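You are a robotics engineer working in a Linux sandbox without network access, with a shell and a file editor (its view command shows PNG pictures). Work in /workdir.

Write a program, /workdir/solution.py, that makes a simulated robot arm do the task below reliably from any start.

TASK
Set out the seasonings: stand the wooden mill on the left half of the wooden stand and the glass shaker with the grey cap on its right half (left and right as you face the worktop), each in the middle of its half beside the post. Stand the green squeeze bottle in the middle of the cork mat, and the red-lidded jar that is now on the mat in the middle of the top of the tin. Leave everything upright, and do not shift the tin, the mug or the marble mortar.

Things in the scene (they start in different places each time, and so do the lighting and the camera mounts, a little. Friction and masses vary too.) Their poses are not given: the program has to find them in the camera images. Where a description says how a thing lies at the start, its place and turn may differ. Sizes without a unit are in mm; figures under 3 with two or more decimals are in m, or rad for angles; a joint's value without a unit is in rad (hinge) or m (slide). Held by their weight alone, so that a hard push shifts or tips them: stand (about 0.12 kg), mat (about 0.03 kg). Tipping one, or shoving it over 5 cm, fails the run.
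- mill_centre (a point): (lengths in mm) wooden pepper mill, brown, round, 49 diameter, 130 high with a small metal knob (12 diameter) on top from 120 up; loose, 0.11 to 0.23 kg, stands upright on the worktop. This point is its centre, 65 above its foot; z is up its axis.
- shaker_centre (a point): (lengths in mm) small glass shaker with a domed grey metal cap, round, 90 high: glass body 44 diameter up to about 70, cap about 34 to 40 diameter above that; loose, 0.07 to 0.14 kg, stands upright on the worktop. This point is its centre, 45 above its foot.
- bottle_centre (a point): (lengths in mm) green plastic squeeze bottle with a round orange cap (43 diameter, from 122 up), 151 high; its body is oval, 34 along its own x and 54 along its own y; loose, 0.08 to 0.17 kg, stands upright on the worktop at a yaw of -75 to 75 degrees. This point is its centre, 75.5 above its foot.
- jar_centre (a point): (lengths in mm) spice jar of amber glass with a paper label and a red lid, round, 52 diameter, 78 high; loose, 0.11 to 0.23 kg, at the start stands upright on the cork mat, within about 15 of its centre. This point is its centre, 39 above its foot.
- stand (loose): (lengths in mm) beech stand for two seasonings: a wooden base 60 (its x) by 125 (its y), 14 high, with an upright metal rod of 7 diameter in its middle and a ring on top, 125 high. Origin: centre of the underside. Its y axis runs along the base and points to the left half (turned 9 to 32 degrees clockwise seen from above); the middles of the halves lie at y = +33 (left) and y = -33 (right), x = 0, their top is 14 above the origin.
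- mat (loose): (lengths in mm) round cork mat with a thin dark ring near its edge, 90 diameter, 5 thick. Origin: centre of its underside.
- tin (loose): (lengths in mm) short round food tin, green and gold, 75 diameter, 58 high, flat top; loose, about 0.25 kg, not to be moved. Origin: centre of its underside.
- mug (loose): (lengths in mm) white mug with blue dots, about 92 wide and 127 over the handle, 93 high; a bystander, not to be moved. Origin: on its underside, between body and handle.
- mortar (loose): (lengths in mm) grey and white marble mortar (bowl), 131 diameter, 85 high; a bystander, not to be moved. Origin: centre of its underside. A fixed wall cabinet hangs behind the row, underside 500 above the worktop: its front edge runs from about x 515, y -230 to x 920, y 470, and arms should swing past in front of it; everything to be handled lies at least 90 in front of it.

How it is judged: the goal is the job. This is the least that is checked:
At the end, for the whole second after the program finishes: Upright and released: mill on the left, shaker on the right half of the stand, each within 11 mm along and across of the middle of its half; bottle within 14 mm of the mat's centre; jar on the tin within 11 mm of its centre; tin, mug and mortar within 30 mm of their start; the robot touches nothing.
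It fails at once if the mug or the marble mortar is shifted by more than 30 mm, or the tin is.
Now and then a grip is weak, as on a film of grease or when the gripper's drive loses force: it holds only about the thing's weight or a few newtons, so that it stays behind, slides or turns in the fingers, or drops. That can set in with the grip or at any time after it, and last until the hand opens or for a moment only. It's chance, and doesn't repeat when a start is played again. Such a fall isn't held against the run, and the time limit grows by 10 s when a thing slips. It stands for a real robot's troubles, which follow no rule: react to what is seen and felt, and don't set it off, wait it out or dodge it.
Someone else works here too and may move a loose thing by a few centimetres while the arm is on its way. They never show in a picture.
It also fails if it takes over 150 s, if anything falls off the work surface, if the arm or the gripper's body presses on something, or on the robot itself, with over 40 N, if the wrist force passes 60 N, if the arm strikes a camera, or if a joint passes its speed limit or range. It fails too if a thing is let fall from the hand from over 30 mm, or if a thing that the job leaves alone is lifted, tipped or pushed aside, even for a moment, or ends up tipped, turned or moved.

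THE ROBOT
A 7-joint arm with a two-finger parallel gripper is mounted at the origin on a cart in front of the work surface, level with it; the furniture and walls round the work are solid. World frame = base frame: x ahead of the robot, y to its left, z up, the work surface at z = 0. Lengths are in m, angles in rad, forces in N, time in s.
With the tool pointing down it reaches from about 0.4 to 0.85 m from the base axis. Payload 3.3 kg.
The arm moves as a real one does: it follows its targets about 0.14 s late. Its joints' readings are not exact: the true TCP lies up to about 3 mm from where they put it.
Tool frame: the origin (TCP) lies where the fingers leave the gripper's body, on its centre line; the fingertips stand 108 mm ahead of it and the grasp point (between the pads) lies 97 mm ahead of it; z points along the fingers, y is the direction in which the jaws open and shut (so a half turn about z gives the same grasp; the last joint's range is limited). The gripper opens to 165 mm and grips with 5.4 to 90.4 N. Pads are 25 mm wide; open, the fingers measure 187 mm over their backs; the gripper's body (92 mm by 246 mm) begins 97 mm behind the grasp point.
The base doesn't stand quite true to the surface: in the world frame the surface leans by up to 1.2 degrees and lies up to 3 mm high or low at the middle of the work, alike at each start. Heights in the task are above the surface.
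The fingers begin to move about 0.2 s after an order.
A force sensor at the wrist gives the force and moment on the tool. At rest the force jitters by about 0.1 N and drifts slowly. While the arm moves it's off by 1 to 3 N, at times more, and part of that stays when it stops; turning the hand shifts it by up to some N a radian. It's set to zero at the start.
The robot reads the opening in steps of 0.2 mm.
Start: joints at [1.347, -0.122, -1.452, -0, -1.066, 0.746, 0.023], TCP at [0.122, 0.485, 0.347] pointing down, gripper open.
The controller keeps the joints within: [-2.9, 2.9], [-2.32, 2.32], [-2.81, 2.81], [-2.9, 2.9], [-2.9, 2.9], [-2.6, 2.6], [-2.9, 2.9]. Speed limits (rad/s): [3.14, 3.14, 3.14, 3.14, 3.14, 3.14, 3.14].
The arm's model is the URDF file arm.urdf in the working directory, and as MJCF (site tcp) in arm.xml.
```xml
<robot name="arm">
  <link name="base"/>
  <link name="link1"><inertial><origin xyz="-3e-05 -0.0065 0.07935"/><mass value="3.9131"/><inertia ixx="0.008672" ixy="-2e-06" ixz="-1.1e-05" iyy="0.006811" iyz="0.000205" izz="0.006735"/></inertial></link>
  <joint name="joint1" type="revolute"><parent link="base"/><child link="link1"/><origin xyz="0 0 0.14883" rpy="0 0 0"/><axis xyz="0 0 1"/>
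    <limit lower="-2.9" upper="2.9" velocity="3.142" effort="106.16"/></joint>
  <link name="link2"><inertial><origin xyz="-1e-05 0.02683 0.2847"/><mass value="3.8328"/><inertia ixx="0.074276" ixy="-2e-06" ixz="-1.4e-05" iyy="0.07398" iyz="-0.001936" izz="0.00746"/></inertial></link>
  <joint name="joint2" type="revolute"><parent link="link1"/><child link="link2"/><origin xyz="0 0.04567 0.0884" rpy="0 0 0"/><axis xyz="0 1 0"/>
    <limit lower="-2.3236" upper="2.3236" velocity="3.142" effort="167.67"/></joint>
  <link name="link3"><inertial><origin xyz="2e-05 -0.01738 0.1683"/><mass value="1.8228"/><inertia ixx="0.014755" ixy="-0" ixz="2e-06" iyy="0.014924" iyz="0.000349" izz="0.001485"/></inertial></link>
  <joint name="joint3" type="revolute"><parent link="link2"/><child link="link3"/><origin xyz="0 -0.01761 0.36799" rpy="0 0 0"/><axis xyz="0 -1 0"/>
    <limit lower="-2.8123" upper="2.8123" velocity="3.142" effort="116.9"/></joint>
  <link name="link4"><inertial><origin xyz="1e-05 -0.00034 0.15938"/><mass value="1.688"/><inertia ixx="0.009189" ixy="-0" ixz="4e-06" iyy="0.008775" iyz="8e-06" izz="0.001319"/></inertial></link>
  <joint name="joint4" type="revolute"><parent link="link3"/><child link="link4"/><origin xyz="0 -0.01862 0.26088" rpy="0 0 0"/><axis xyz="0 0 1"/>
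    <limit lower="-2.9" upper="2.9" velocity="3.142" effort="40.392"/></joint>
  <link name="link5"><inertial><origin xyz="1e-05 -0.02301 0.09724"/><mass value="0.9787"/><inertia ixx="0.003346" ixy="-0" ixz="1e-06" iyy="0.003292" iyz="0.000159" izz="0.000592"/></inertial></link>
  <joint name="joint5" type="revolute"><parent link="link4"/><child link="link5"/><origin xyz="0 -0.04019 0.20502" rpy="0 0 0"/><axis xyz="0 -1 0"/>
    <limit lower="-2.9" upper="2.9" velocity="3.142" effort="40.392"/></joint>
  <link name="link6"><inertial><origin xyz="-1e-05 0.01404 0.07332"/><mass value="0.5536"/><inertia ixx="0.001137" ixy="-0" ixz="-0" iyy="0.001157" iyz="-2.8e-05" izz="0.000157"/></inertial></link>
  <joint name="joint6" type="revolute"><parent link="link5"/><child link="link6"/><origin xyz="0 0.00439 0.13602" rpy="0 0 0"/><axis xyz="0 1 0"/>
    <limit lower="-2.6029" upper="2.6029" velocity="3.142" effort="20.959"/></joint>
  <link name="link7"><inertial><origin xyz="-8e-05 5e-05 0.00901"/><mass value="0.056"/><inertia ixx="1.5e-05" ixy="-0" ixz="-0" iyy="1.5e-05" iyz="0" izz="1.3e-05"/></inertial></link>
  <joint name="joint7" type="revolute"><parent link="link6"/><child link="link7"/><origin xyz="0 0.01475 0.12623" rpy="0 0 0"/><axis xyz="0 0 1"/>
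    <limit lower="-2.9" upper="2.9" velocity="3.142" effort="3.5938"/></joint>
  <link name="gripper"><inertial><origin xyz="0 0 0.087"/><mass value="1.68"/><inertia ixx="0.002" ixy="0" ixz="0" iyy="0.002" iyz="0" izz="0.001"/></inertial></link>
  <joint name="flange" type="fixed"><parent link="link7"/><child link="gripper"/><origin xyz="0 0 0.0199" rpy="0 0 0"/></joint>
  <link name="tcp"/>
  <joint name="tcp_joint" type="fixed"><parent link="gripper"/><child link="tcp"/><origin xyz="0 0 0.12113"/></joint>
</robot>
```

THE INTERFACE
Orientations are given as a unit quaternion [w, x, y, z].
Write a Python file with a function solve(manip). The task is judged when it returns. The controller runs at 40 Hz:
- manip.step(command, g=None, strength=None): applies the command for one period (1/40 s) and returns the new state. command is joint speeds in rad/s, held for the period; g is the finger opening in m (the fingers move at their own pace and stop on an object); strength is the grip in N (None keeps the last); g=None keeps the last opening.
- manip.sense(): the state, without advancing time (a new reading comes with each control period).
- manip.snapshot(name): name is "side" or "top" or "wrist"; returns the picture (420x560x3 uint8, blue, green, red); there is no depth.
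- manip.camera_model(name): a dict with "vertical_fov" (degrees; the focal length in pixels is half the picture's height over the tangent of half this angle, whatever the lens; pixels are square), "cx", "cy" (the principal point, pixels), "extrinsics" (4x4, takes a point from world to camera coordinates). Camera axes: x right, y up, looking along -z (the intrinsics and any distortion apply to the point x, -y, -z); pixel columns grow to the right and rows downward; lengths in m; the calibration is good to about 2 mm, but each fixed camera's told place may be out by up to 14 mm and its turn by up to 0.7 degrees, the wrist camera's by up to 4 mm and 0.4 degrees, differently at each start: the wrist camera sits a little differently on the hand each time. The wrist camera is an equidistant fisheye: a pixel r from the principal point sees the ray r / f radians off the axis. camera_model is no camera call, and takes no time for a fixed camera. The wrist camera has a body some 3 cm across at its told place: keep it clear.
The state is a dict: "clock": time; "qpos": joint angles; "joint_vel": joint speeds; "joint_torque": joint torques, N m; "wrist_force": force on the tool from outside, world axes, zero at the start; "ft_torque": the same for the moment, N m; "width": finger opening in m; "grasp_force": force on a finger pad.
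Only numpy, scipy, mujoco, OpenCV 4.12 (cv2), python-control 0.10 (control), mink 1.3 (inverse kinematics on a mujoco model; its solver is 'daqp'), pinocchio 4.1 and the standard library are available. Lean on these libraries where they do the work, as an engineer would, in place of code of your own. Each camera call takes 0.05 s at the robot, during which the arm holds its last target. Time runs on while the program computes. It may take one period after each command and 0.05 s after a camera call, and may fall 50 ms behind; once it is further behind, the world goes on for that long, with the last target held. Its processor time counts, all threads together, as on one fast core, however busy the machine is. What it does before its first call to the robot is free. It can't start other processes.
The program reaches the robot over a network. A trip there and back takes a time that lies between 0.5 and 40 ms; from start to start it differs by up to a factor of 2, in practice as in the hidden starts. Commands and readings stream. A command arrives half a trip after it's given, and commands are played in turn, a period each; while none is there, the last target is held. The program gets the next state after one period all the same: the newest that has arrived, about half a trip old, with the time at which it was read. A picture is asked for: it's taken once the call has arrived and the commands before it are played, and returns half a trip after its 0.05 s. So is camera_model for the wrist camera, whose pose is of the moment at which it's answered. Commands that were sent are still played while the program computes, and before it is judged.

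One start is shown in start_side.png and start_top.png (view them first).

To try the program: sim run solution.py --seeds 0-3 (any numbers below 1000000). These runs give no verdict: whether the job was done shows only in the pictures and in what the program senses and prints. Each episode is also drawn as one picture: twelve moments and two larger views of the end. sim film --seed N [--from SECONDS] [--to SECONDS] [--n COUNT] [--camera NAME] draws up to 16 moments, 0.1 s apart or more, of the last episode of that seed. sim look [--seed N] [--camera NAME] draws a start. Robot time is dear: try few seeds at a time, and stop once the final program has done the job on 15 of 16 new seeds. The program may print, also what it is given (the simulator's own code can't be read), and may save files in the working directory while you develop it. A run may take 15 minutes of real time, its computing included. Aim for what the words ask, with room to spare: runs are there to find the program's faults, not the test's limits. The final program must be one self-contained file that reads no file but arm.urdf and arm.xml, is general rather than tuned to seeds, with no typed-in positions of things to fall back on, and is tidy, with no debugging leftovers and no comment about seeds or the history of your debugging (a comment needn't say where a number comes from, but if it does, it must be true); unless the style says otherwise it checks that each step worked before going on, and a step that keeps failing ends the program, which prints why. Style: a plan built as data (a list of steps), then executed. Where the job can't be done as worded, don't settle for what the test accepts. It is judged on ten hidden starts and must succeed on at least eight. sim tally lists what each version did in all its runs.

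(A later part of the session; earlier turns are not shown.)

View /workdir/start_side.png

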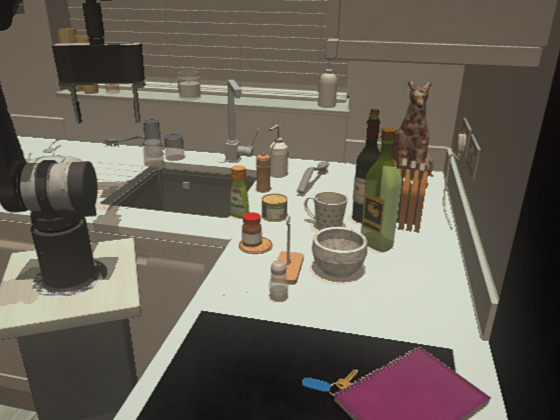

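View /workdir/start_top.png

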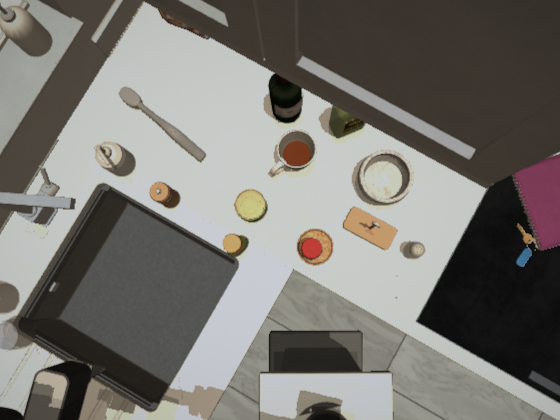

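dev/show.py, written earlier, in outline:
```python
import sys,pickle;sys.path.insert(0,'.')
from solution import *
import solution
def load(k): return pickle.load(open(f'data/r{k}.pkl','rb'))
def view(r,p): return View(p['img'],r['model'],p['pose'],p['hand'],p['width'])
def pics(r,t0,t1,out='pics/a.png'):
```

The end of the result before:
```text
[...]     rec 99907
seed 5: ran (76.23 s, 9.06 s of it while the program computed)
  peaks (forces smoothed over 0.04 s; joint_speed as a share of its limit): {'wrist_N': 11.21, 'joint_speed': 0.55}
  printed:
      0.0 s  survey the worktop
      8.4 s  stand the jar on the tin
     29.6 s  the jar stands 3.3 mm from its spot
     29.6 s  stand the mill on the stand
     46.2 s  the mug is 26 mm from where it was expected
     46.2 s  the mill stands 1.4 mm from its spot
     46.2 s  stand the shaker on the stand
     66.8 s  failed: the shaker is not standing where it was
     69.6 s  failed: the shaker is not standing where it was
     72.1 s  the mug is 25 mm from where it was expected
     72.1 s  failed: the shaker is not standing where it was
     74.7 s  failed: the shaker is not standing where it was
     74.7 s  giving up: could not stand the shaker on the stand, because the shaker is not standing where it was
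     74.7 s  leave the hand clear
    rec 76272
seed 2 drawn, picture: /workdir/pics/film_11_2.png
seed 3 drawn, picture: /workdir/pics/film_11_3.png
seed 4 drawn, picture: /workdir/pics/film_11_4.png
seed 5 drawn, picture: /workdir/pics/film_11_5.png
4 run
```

```bash
cd /workdir; python dev/show.py 83505 88 128 88 131; mv pics/a.png pics/a2.png; mv pics/b.png pics/b2.png; python dev/show.py 76272 46 70 44 76; mv pics/a.png pics/a5.png; mv pics/b.png pics/b5.png; python dev/show.py 99907 15 30 15 31; sim film --seed 4 --from 16.5 --to 19 --n 8
```

View /workdir/pics/a2.png

View /workdir/pics/b2.png

View /workdir/pics/a5.png

View /workdir/pics/b.png

```text
[-0.     0.001 -0.001]
[ 0.    -0.004 -0.   ]
[-0.    -0.002  0.001]
picture: /workdir/pics/part_0_4.png
```

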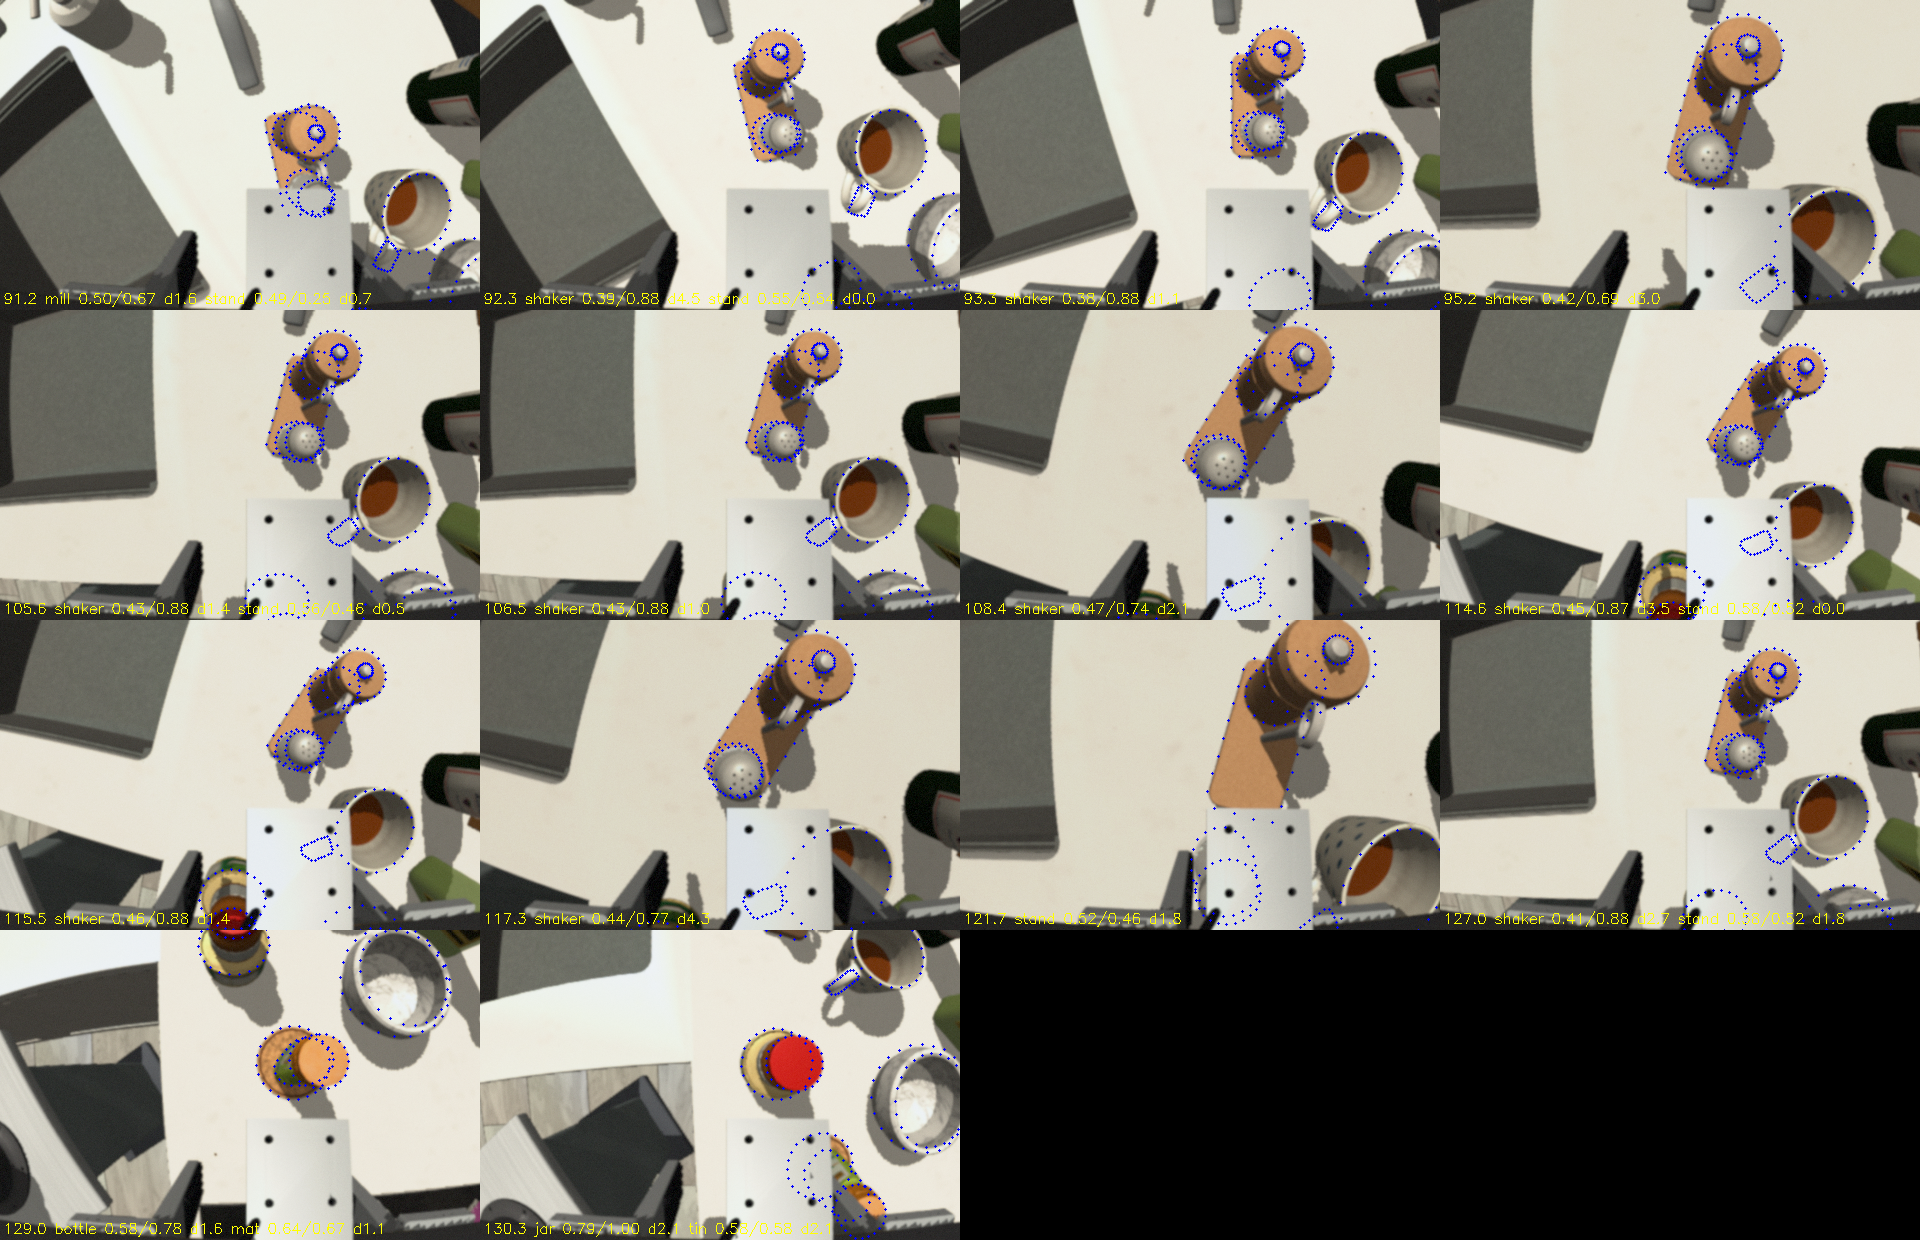

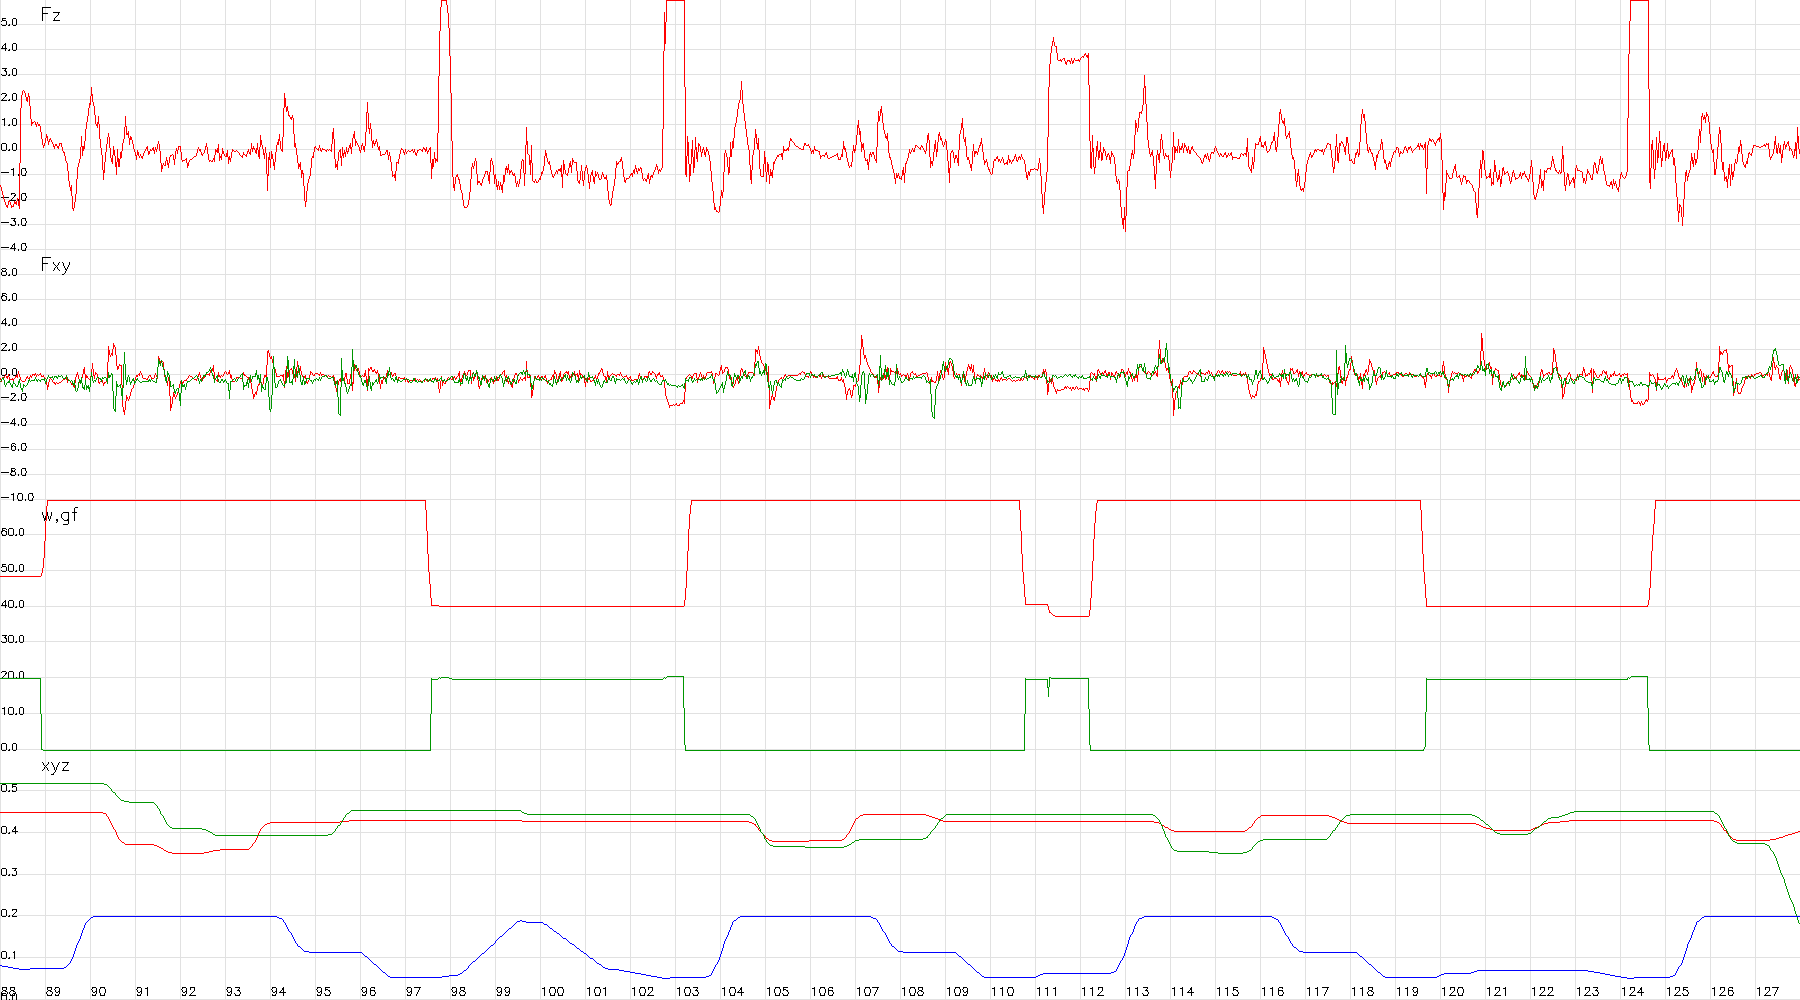

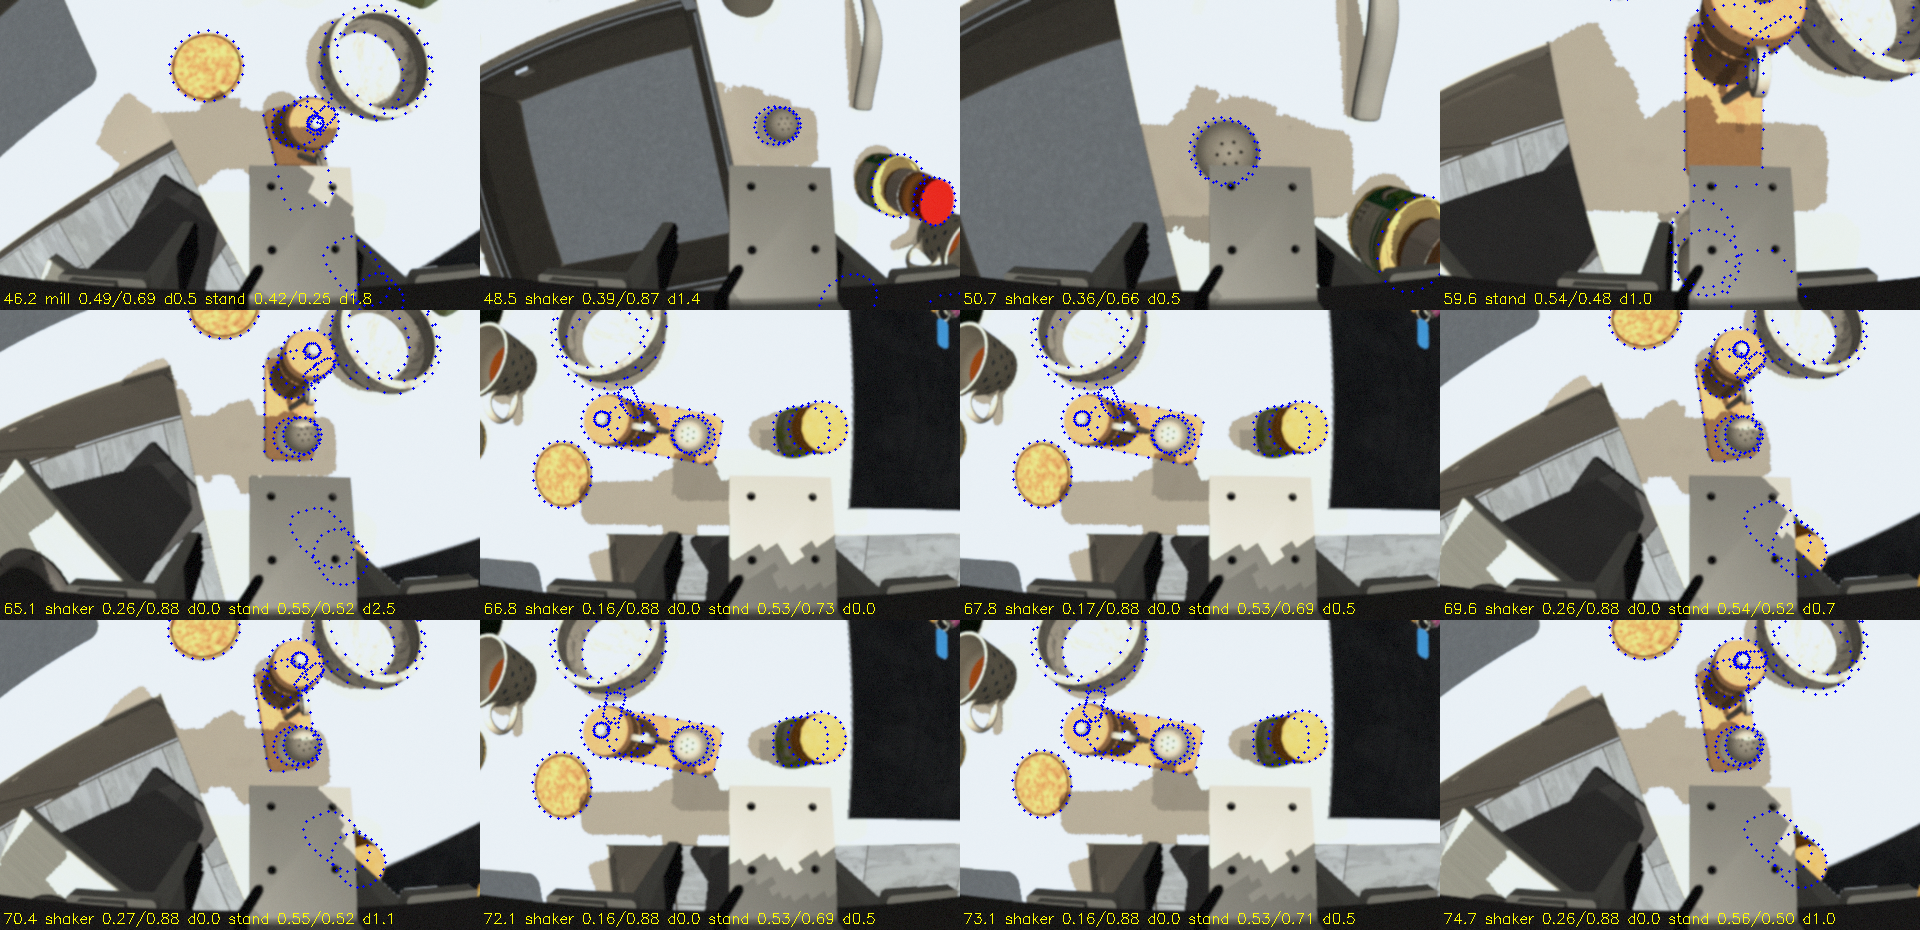

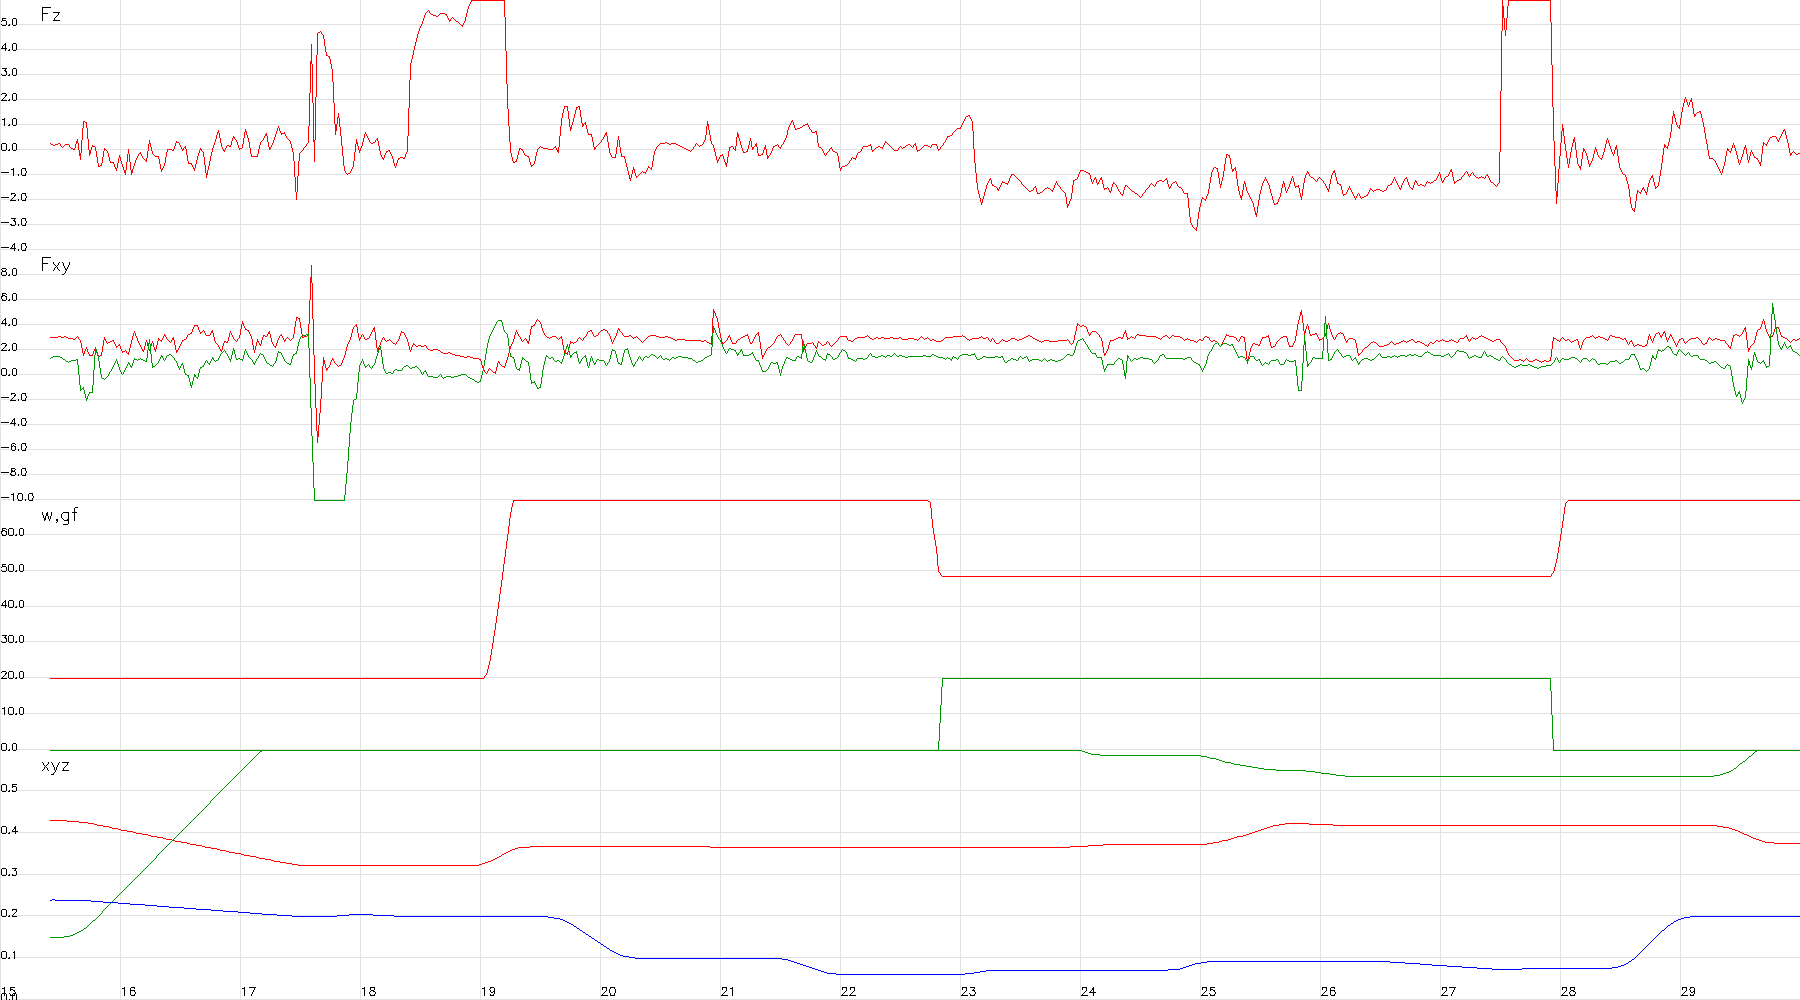

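```bash
cd /workdir; cat > dev/shk.py <<'E'
import sys,glob;sys.path.insert(0,'dev')
from show import *
tiles=[]
for k in ('72780','85050','83505','13810','99907','76272'):
    r=load(k);c=[]
    for p in r['pics']:
        if 'shaker' in p['wanted']:
            v=view(r,p);x=p['after']['shaker']
            u,w=np.meshgrid(np.arange(-30,30,.25)/1e3,np.arange(-30,30,.25)/1e3)
            im=sample(p['img'],v.project(apply(x,np.dstack([u,w,0*u+.089]))))
            im[120,::5]=im[::5,120]=(255,0,0);c.append(im)
    c=c[:8];tiles.append(np.hstack(c+[c[0]*0]*(8-len(c))))
cv2.imwrite('pics/a.png',np.vstack(tiles))
E
python dev/shk.py
cat > dev/lost.py <<'E'
import sys,glob;sys.path.insert(0,'dev')
from show import *
for k in sys.argv[1:]:
    r=load(k);L=[l for l in r['log'] if l['hand'] is not None];H=np.array([l['hand'] for l in L]);v=np.r_[0,np.linalg.norm(np.diff(H[:,:2],axis=0),axis=1)*40]
    for n,g in itertools.groupby(range(len(L)),key=lambda i:L[i]['held']):
        g=[i for i in g if v[i]>.045]
        if n and g:
            x=np.array([L[i]['lost'] for i in g]);print(k,n,f"t{L[g[0]]['clock']:.1f} W {L[g[-1]]['weight']:.2f} n{len(g)} mean {x.mean():.2f} sd {x.std():.2f} max {x.max():.2f} at {L[g[x.argmax()]]['clock']:.1f}")
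E
python dev/lost.py 83505 13810 99907 76272;python dev/show.py 83505 20 46 20 20.1 2>/dev/null
```

View /workdir/pics/a.png

View /workdir/pics/b.png

```text
83505 jar t21.9 W 1.87 n145 mean 0.27 sd 0.27 max 1.07 at 22.2
83505 bottle t37.8 W 1.36 n121 mean -0.06 sd 0.24 max 0.93 at 38.0
83505 bottle t50.2 W 1.80 n58 mean 0.25 sd 0.25 max 0.80 at 52.0
83505 shaker t64.2 W 1.21 n78 mean 0.00 sd 0.33 max 0.62 at 64.9
83505 mill t79.1 W 2.33 n271 mean 0.07 sd 0.29 max 0.88 at 81.2
83505 shaker t99.6 W 2.33 n4 mean 1.00 sd 0.06 max 1.07 at 99.6
83505 shaker t120.8 W 1.05 n39 mean -0.08 sd 0.24 max 0.32 at 122.4
13810 jar t22.5 W 2.15 n172 mean 0.27 sd 0.29 max 1.03 at 22.8
13810 shaker t38.1 W 1.49 n175 mean 0.25 sd 0.26 max 0.79 at 38.3
13810 mill t55.7 W 1.75 n118 mean 0.00 sd 0.25 max 0.58 at 55.9
13810 bottle t70.7 W 1.51 n52 mean -0.01 sd 0.28 max 0.64 at 72.5
99907 mill t23.9 W 1.68 n36 mean 0.02 sd 0.40 max 0.88 at 25.3
99907 jar t37.7 W 1.65 n97 mean 0.21 sd 0.24 max 0.78 at 39.1
99907 shaker t52.2 W 1.03 n210 mean -0.03 sd 0.35 max 0.62 at 58.1
99907 bottle t69.9 W 1.46 n120 mean 0.03 sd 0.26 max 0.68 at 71.2
76272 jar t22.6 W 2.30 n86 mean -0.08 sd 0.26 max 0.36 at 25.0
76272 mill t35.9 W 1.62 n148 mean 0.08 sd 0.26 max 0.75 at 37.3
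76272 shaker t53.7 W 1.10 n239 mean -0.14 sd 0.28 max 0.49 at 60.3
```

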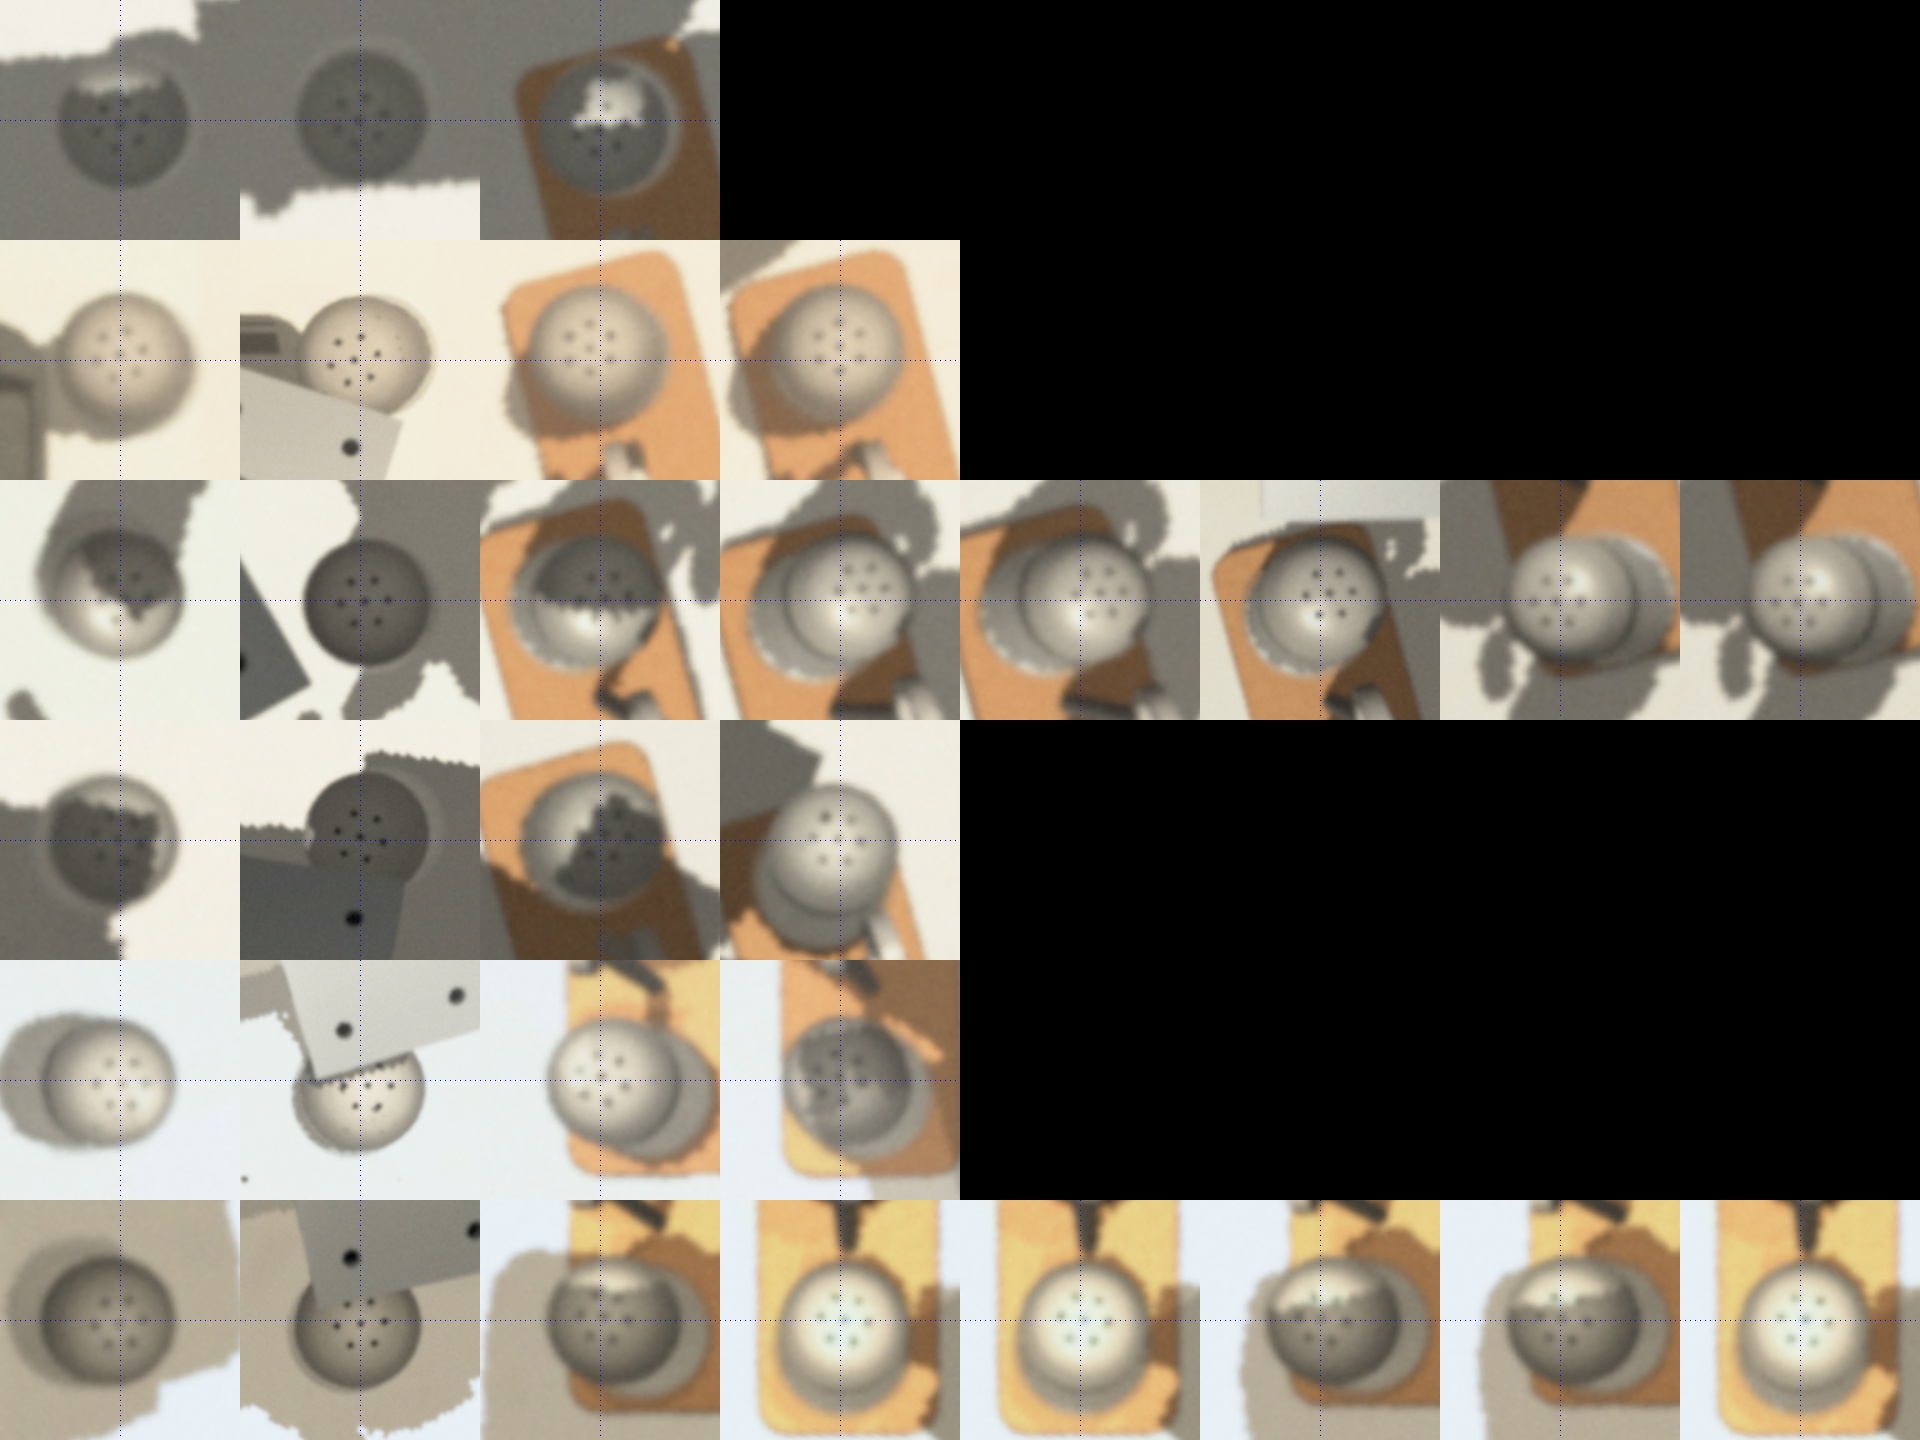

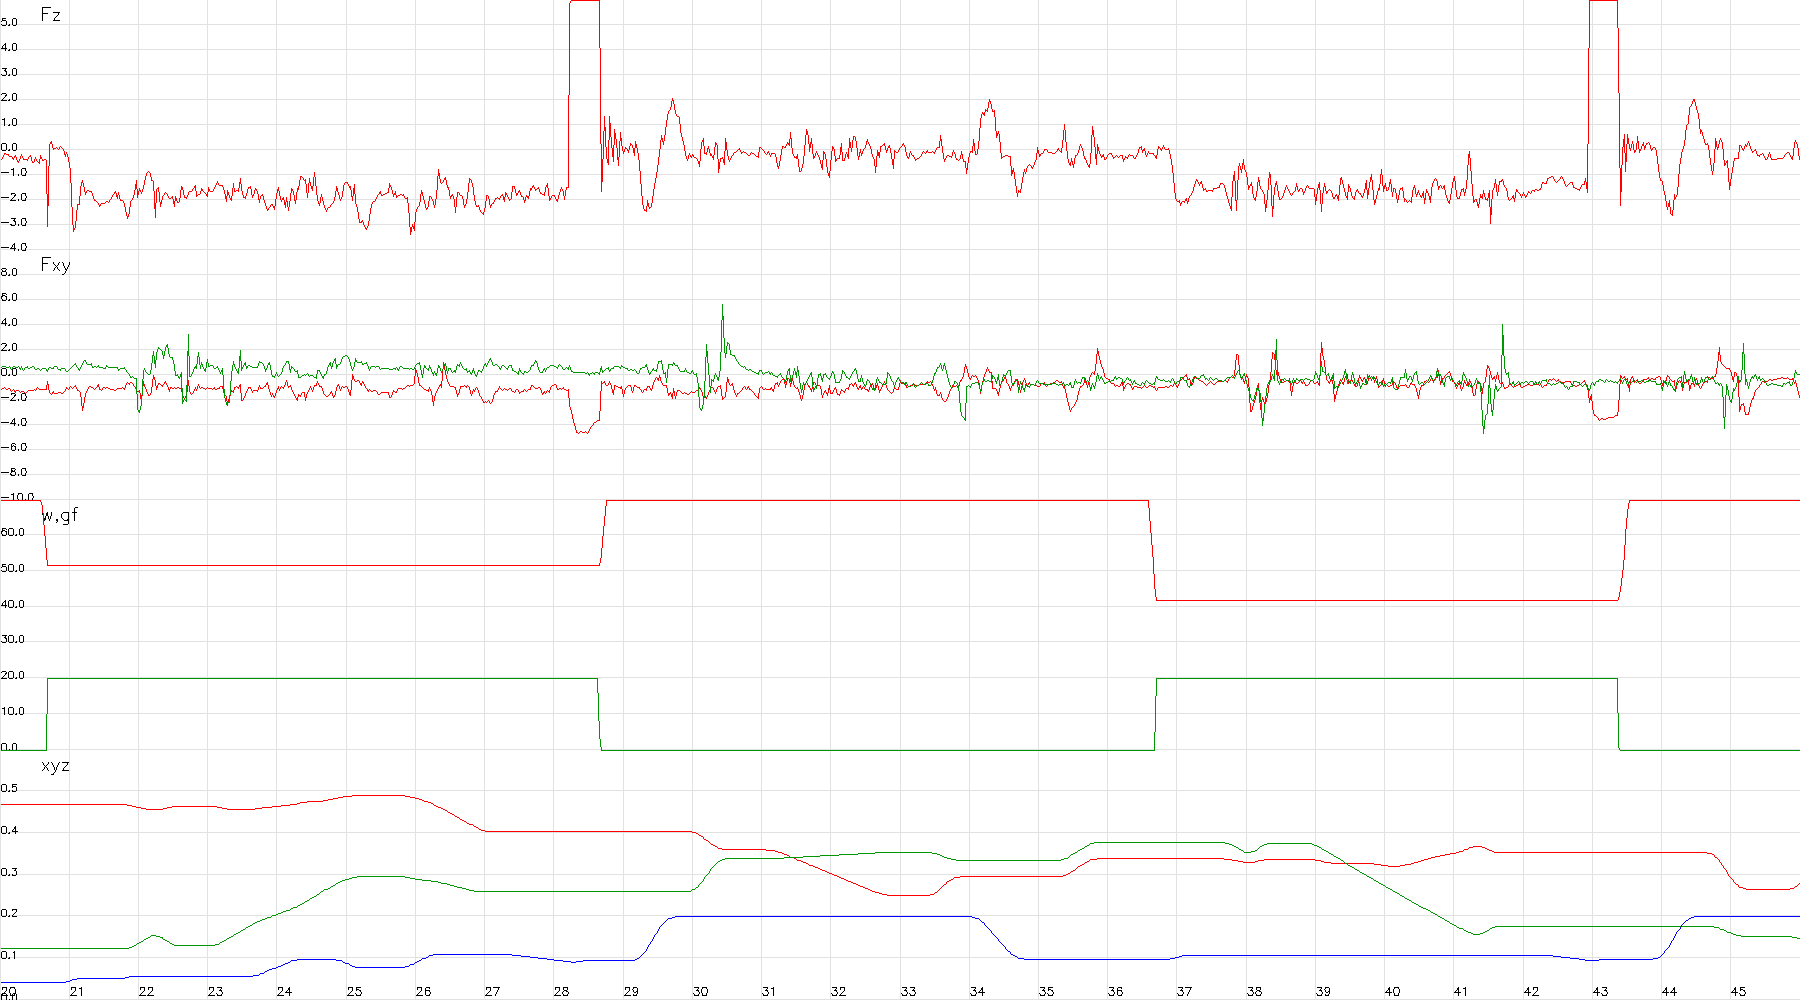

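```bash
cd /workdir; cat > dev/fz2.py <<'E'
import sys;sys.path.insert(0,'dev')
from show import *
m=mujoco.MjModel.from_xml_path('arm.xml');d=mujoco.MjData(m)
Y=[];X=[];C=[];P=[]
for k in ['83505','13810','99907','76272']:
    r=load(k);L=[l for l in r['log'] if l['hand'] is not None]
    V=[];Z=[];J=np.zeros((3,7))
    for l in L:
        d.qpos[:]=l['qpos'];mujoco.mj_kinematics(m,d);mujoco.mj_comPos(m,d);mujoco.mj_jacSite(m,d,J,None,0);V.append(J@l['joint_vel']);Z.append(d.site_xpos[0].copy())
    V=np.array(V);Z=np.array(Z);F=np.array([l['wrist_force'][2] for l in L]);H=np.array([l['hand'] for l in L]);v=np.r_[0,np.linalg.norm(np.diff(H[:,:2],axis=0),axis=1)*40]
    for n,g in itertools.groupby(range(len(L)),key=lambda i:L[i]['held']):
        g=np.array([i for i in g if v[max(0,i-6):i+1].max()>.045 and F[i]<2])
        if n and len(g)>30:
            f=np.array([F[i-3:i+1].mean() for i in g]);c=np.array([L[i]['lost'] for i in g])
            Y.append(f-np.median(f));C.append(c-np.median(c));X.append(np.array([V[i-7:i+1,2] for i in g]));P.append(np.array([Z[i-8:i+1,2]-Z[i,2] for i in g]))
Y,X,C,P=map(np.concatenate,(Y,X,C,P));print(Y.std(),C.std(),np.percentile(C,[99,99.9,100]))
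for A in (X,P,np.c_[X,P],np.c_[X[:,-1]-X[:,-5]],np.c_[X[:,-1]+X[:,-2]-X[:,-5]-X[:,-6]]):
    w=np.linalg.lstsq(A,Y,rcond=None)[0];e=Y-A@w;print(w.round(1),e.std(),np.percentile(e,[99,99.9,100]))
r=load('83505')
for p in r['pics'][5:9]: print(p['t'],p['hand'][:3,3],np.degrees(yaw_of(p['hand'])),p['wanted'])
print({n:x[:2,3] for n,x in p['before'].items()})
E
python dev/fz2.py;python dev/show.py 83505 20 46 0 32;python dev/show.py 99907 20 46 0 9 ; mv pics/a.png pics/a4.png; python dev/show.py 83505 20 46 17 57
```

View /workdir/pics/a.png

View /workdir/pics/a4.png

```text
0.3597240508434989 0.2845188861027547 [0.63  0.933 1.02 ]
[ -3.1   1.3   3.5   9.2   7.3   3.2  -4.4 -18.9] 0.2562456321877996 [0.566 0.787 0.852]
[  149.   -367.5   380.2  -202.5 -1068.7  1951.1 -2159.   2932.3     0. ] 0.25467521691352546 [0.56  0.759 0.878]
[    3.8     5.2     4.1     3.2     0.1    -2.4    -1.2    -5.1   193.1  -196.4   363.5  -270.  -1078.5  1669.1 -1878.9  2462.4     0. ] 0.25422358856324906 [0.569 0.777 0.887]
[-17.6] 0.25974096391026824 [0.56  0.773 0.832]
[-8.8] 0.2650498265605664 [0.577 0.764 0.839]
16.45 [0.422 0.202 0.2  ] -90.04564958987095 ('jar',)
18.3167 [0.469 0.184 0.106] -89.93911589830316 ('jar',)
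25.5833 [0.49  0.295 0.077] -90.0273652742207 ('tin',)
30.925 [0.36  0.339 0.2  ] -89.99104276330691 ('jar', 'tin')
{'jar': array([0.405, 0.26 ]), 'stand': array([0.442, 0.485]), 'mat': array([0.468, 0.126]), 'tin': array([0.405, 0.26 ]), 'mill': array([0.437, 0.005]), 'bottle': array([0.339, 0.379]), 'mortar': array([0.585, 0.221]), 'mug': array([0.524, 0.385]), 'shaker': array([0.376, 0.6  ])}
[-0.     0.001 -0.001]
[-0.    -0.002  0.001]
[-0.     0.001 -0.001]
```

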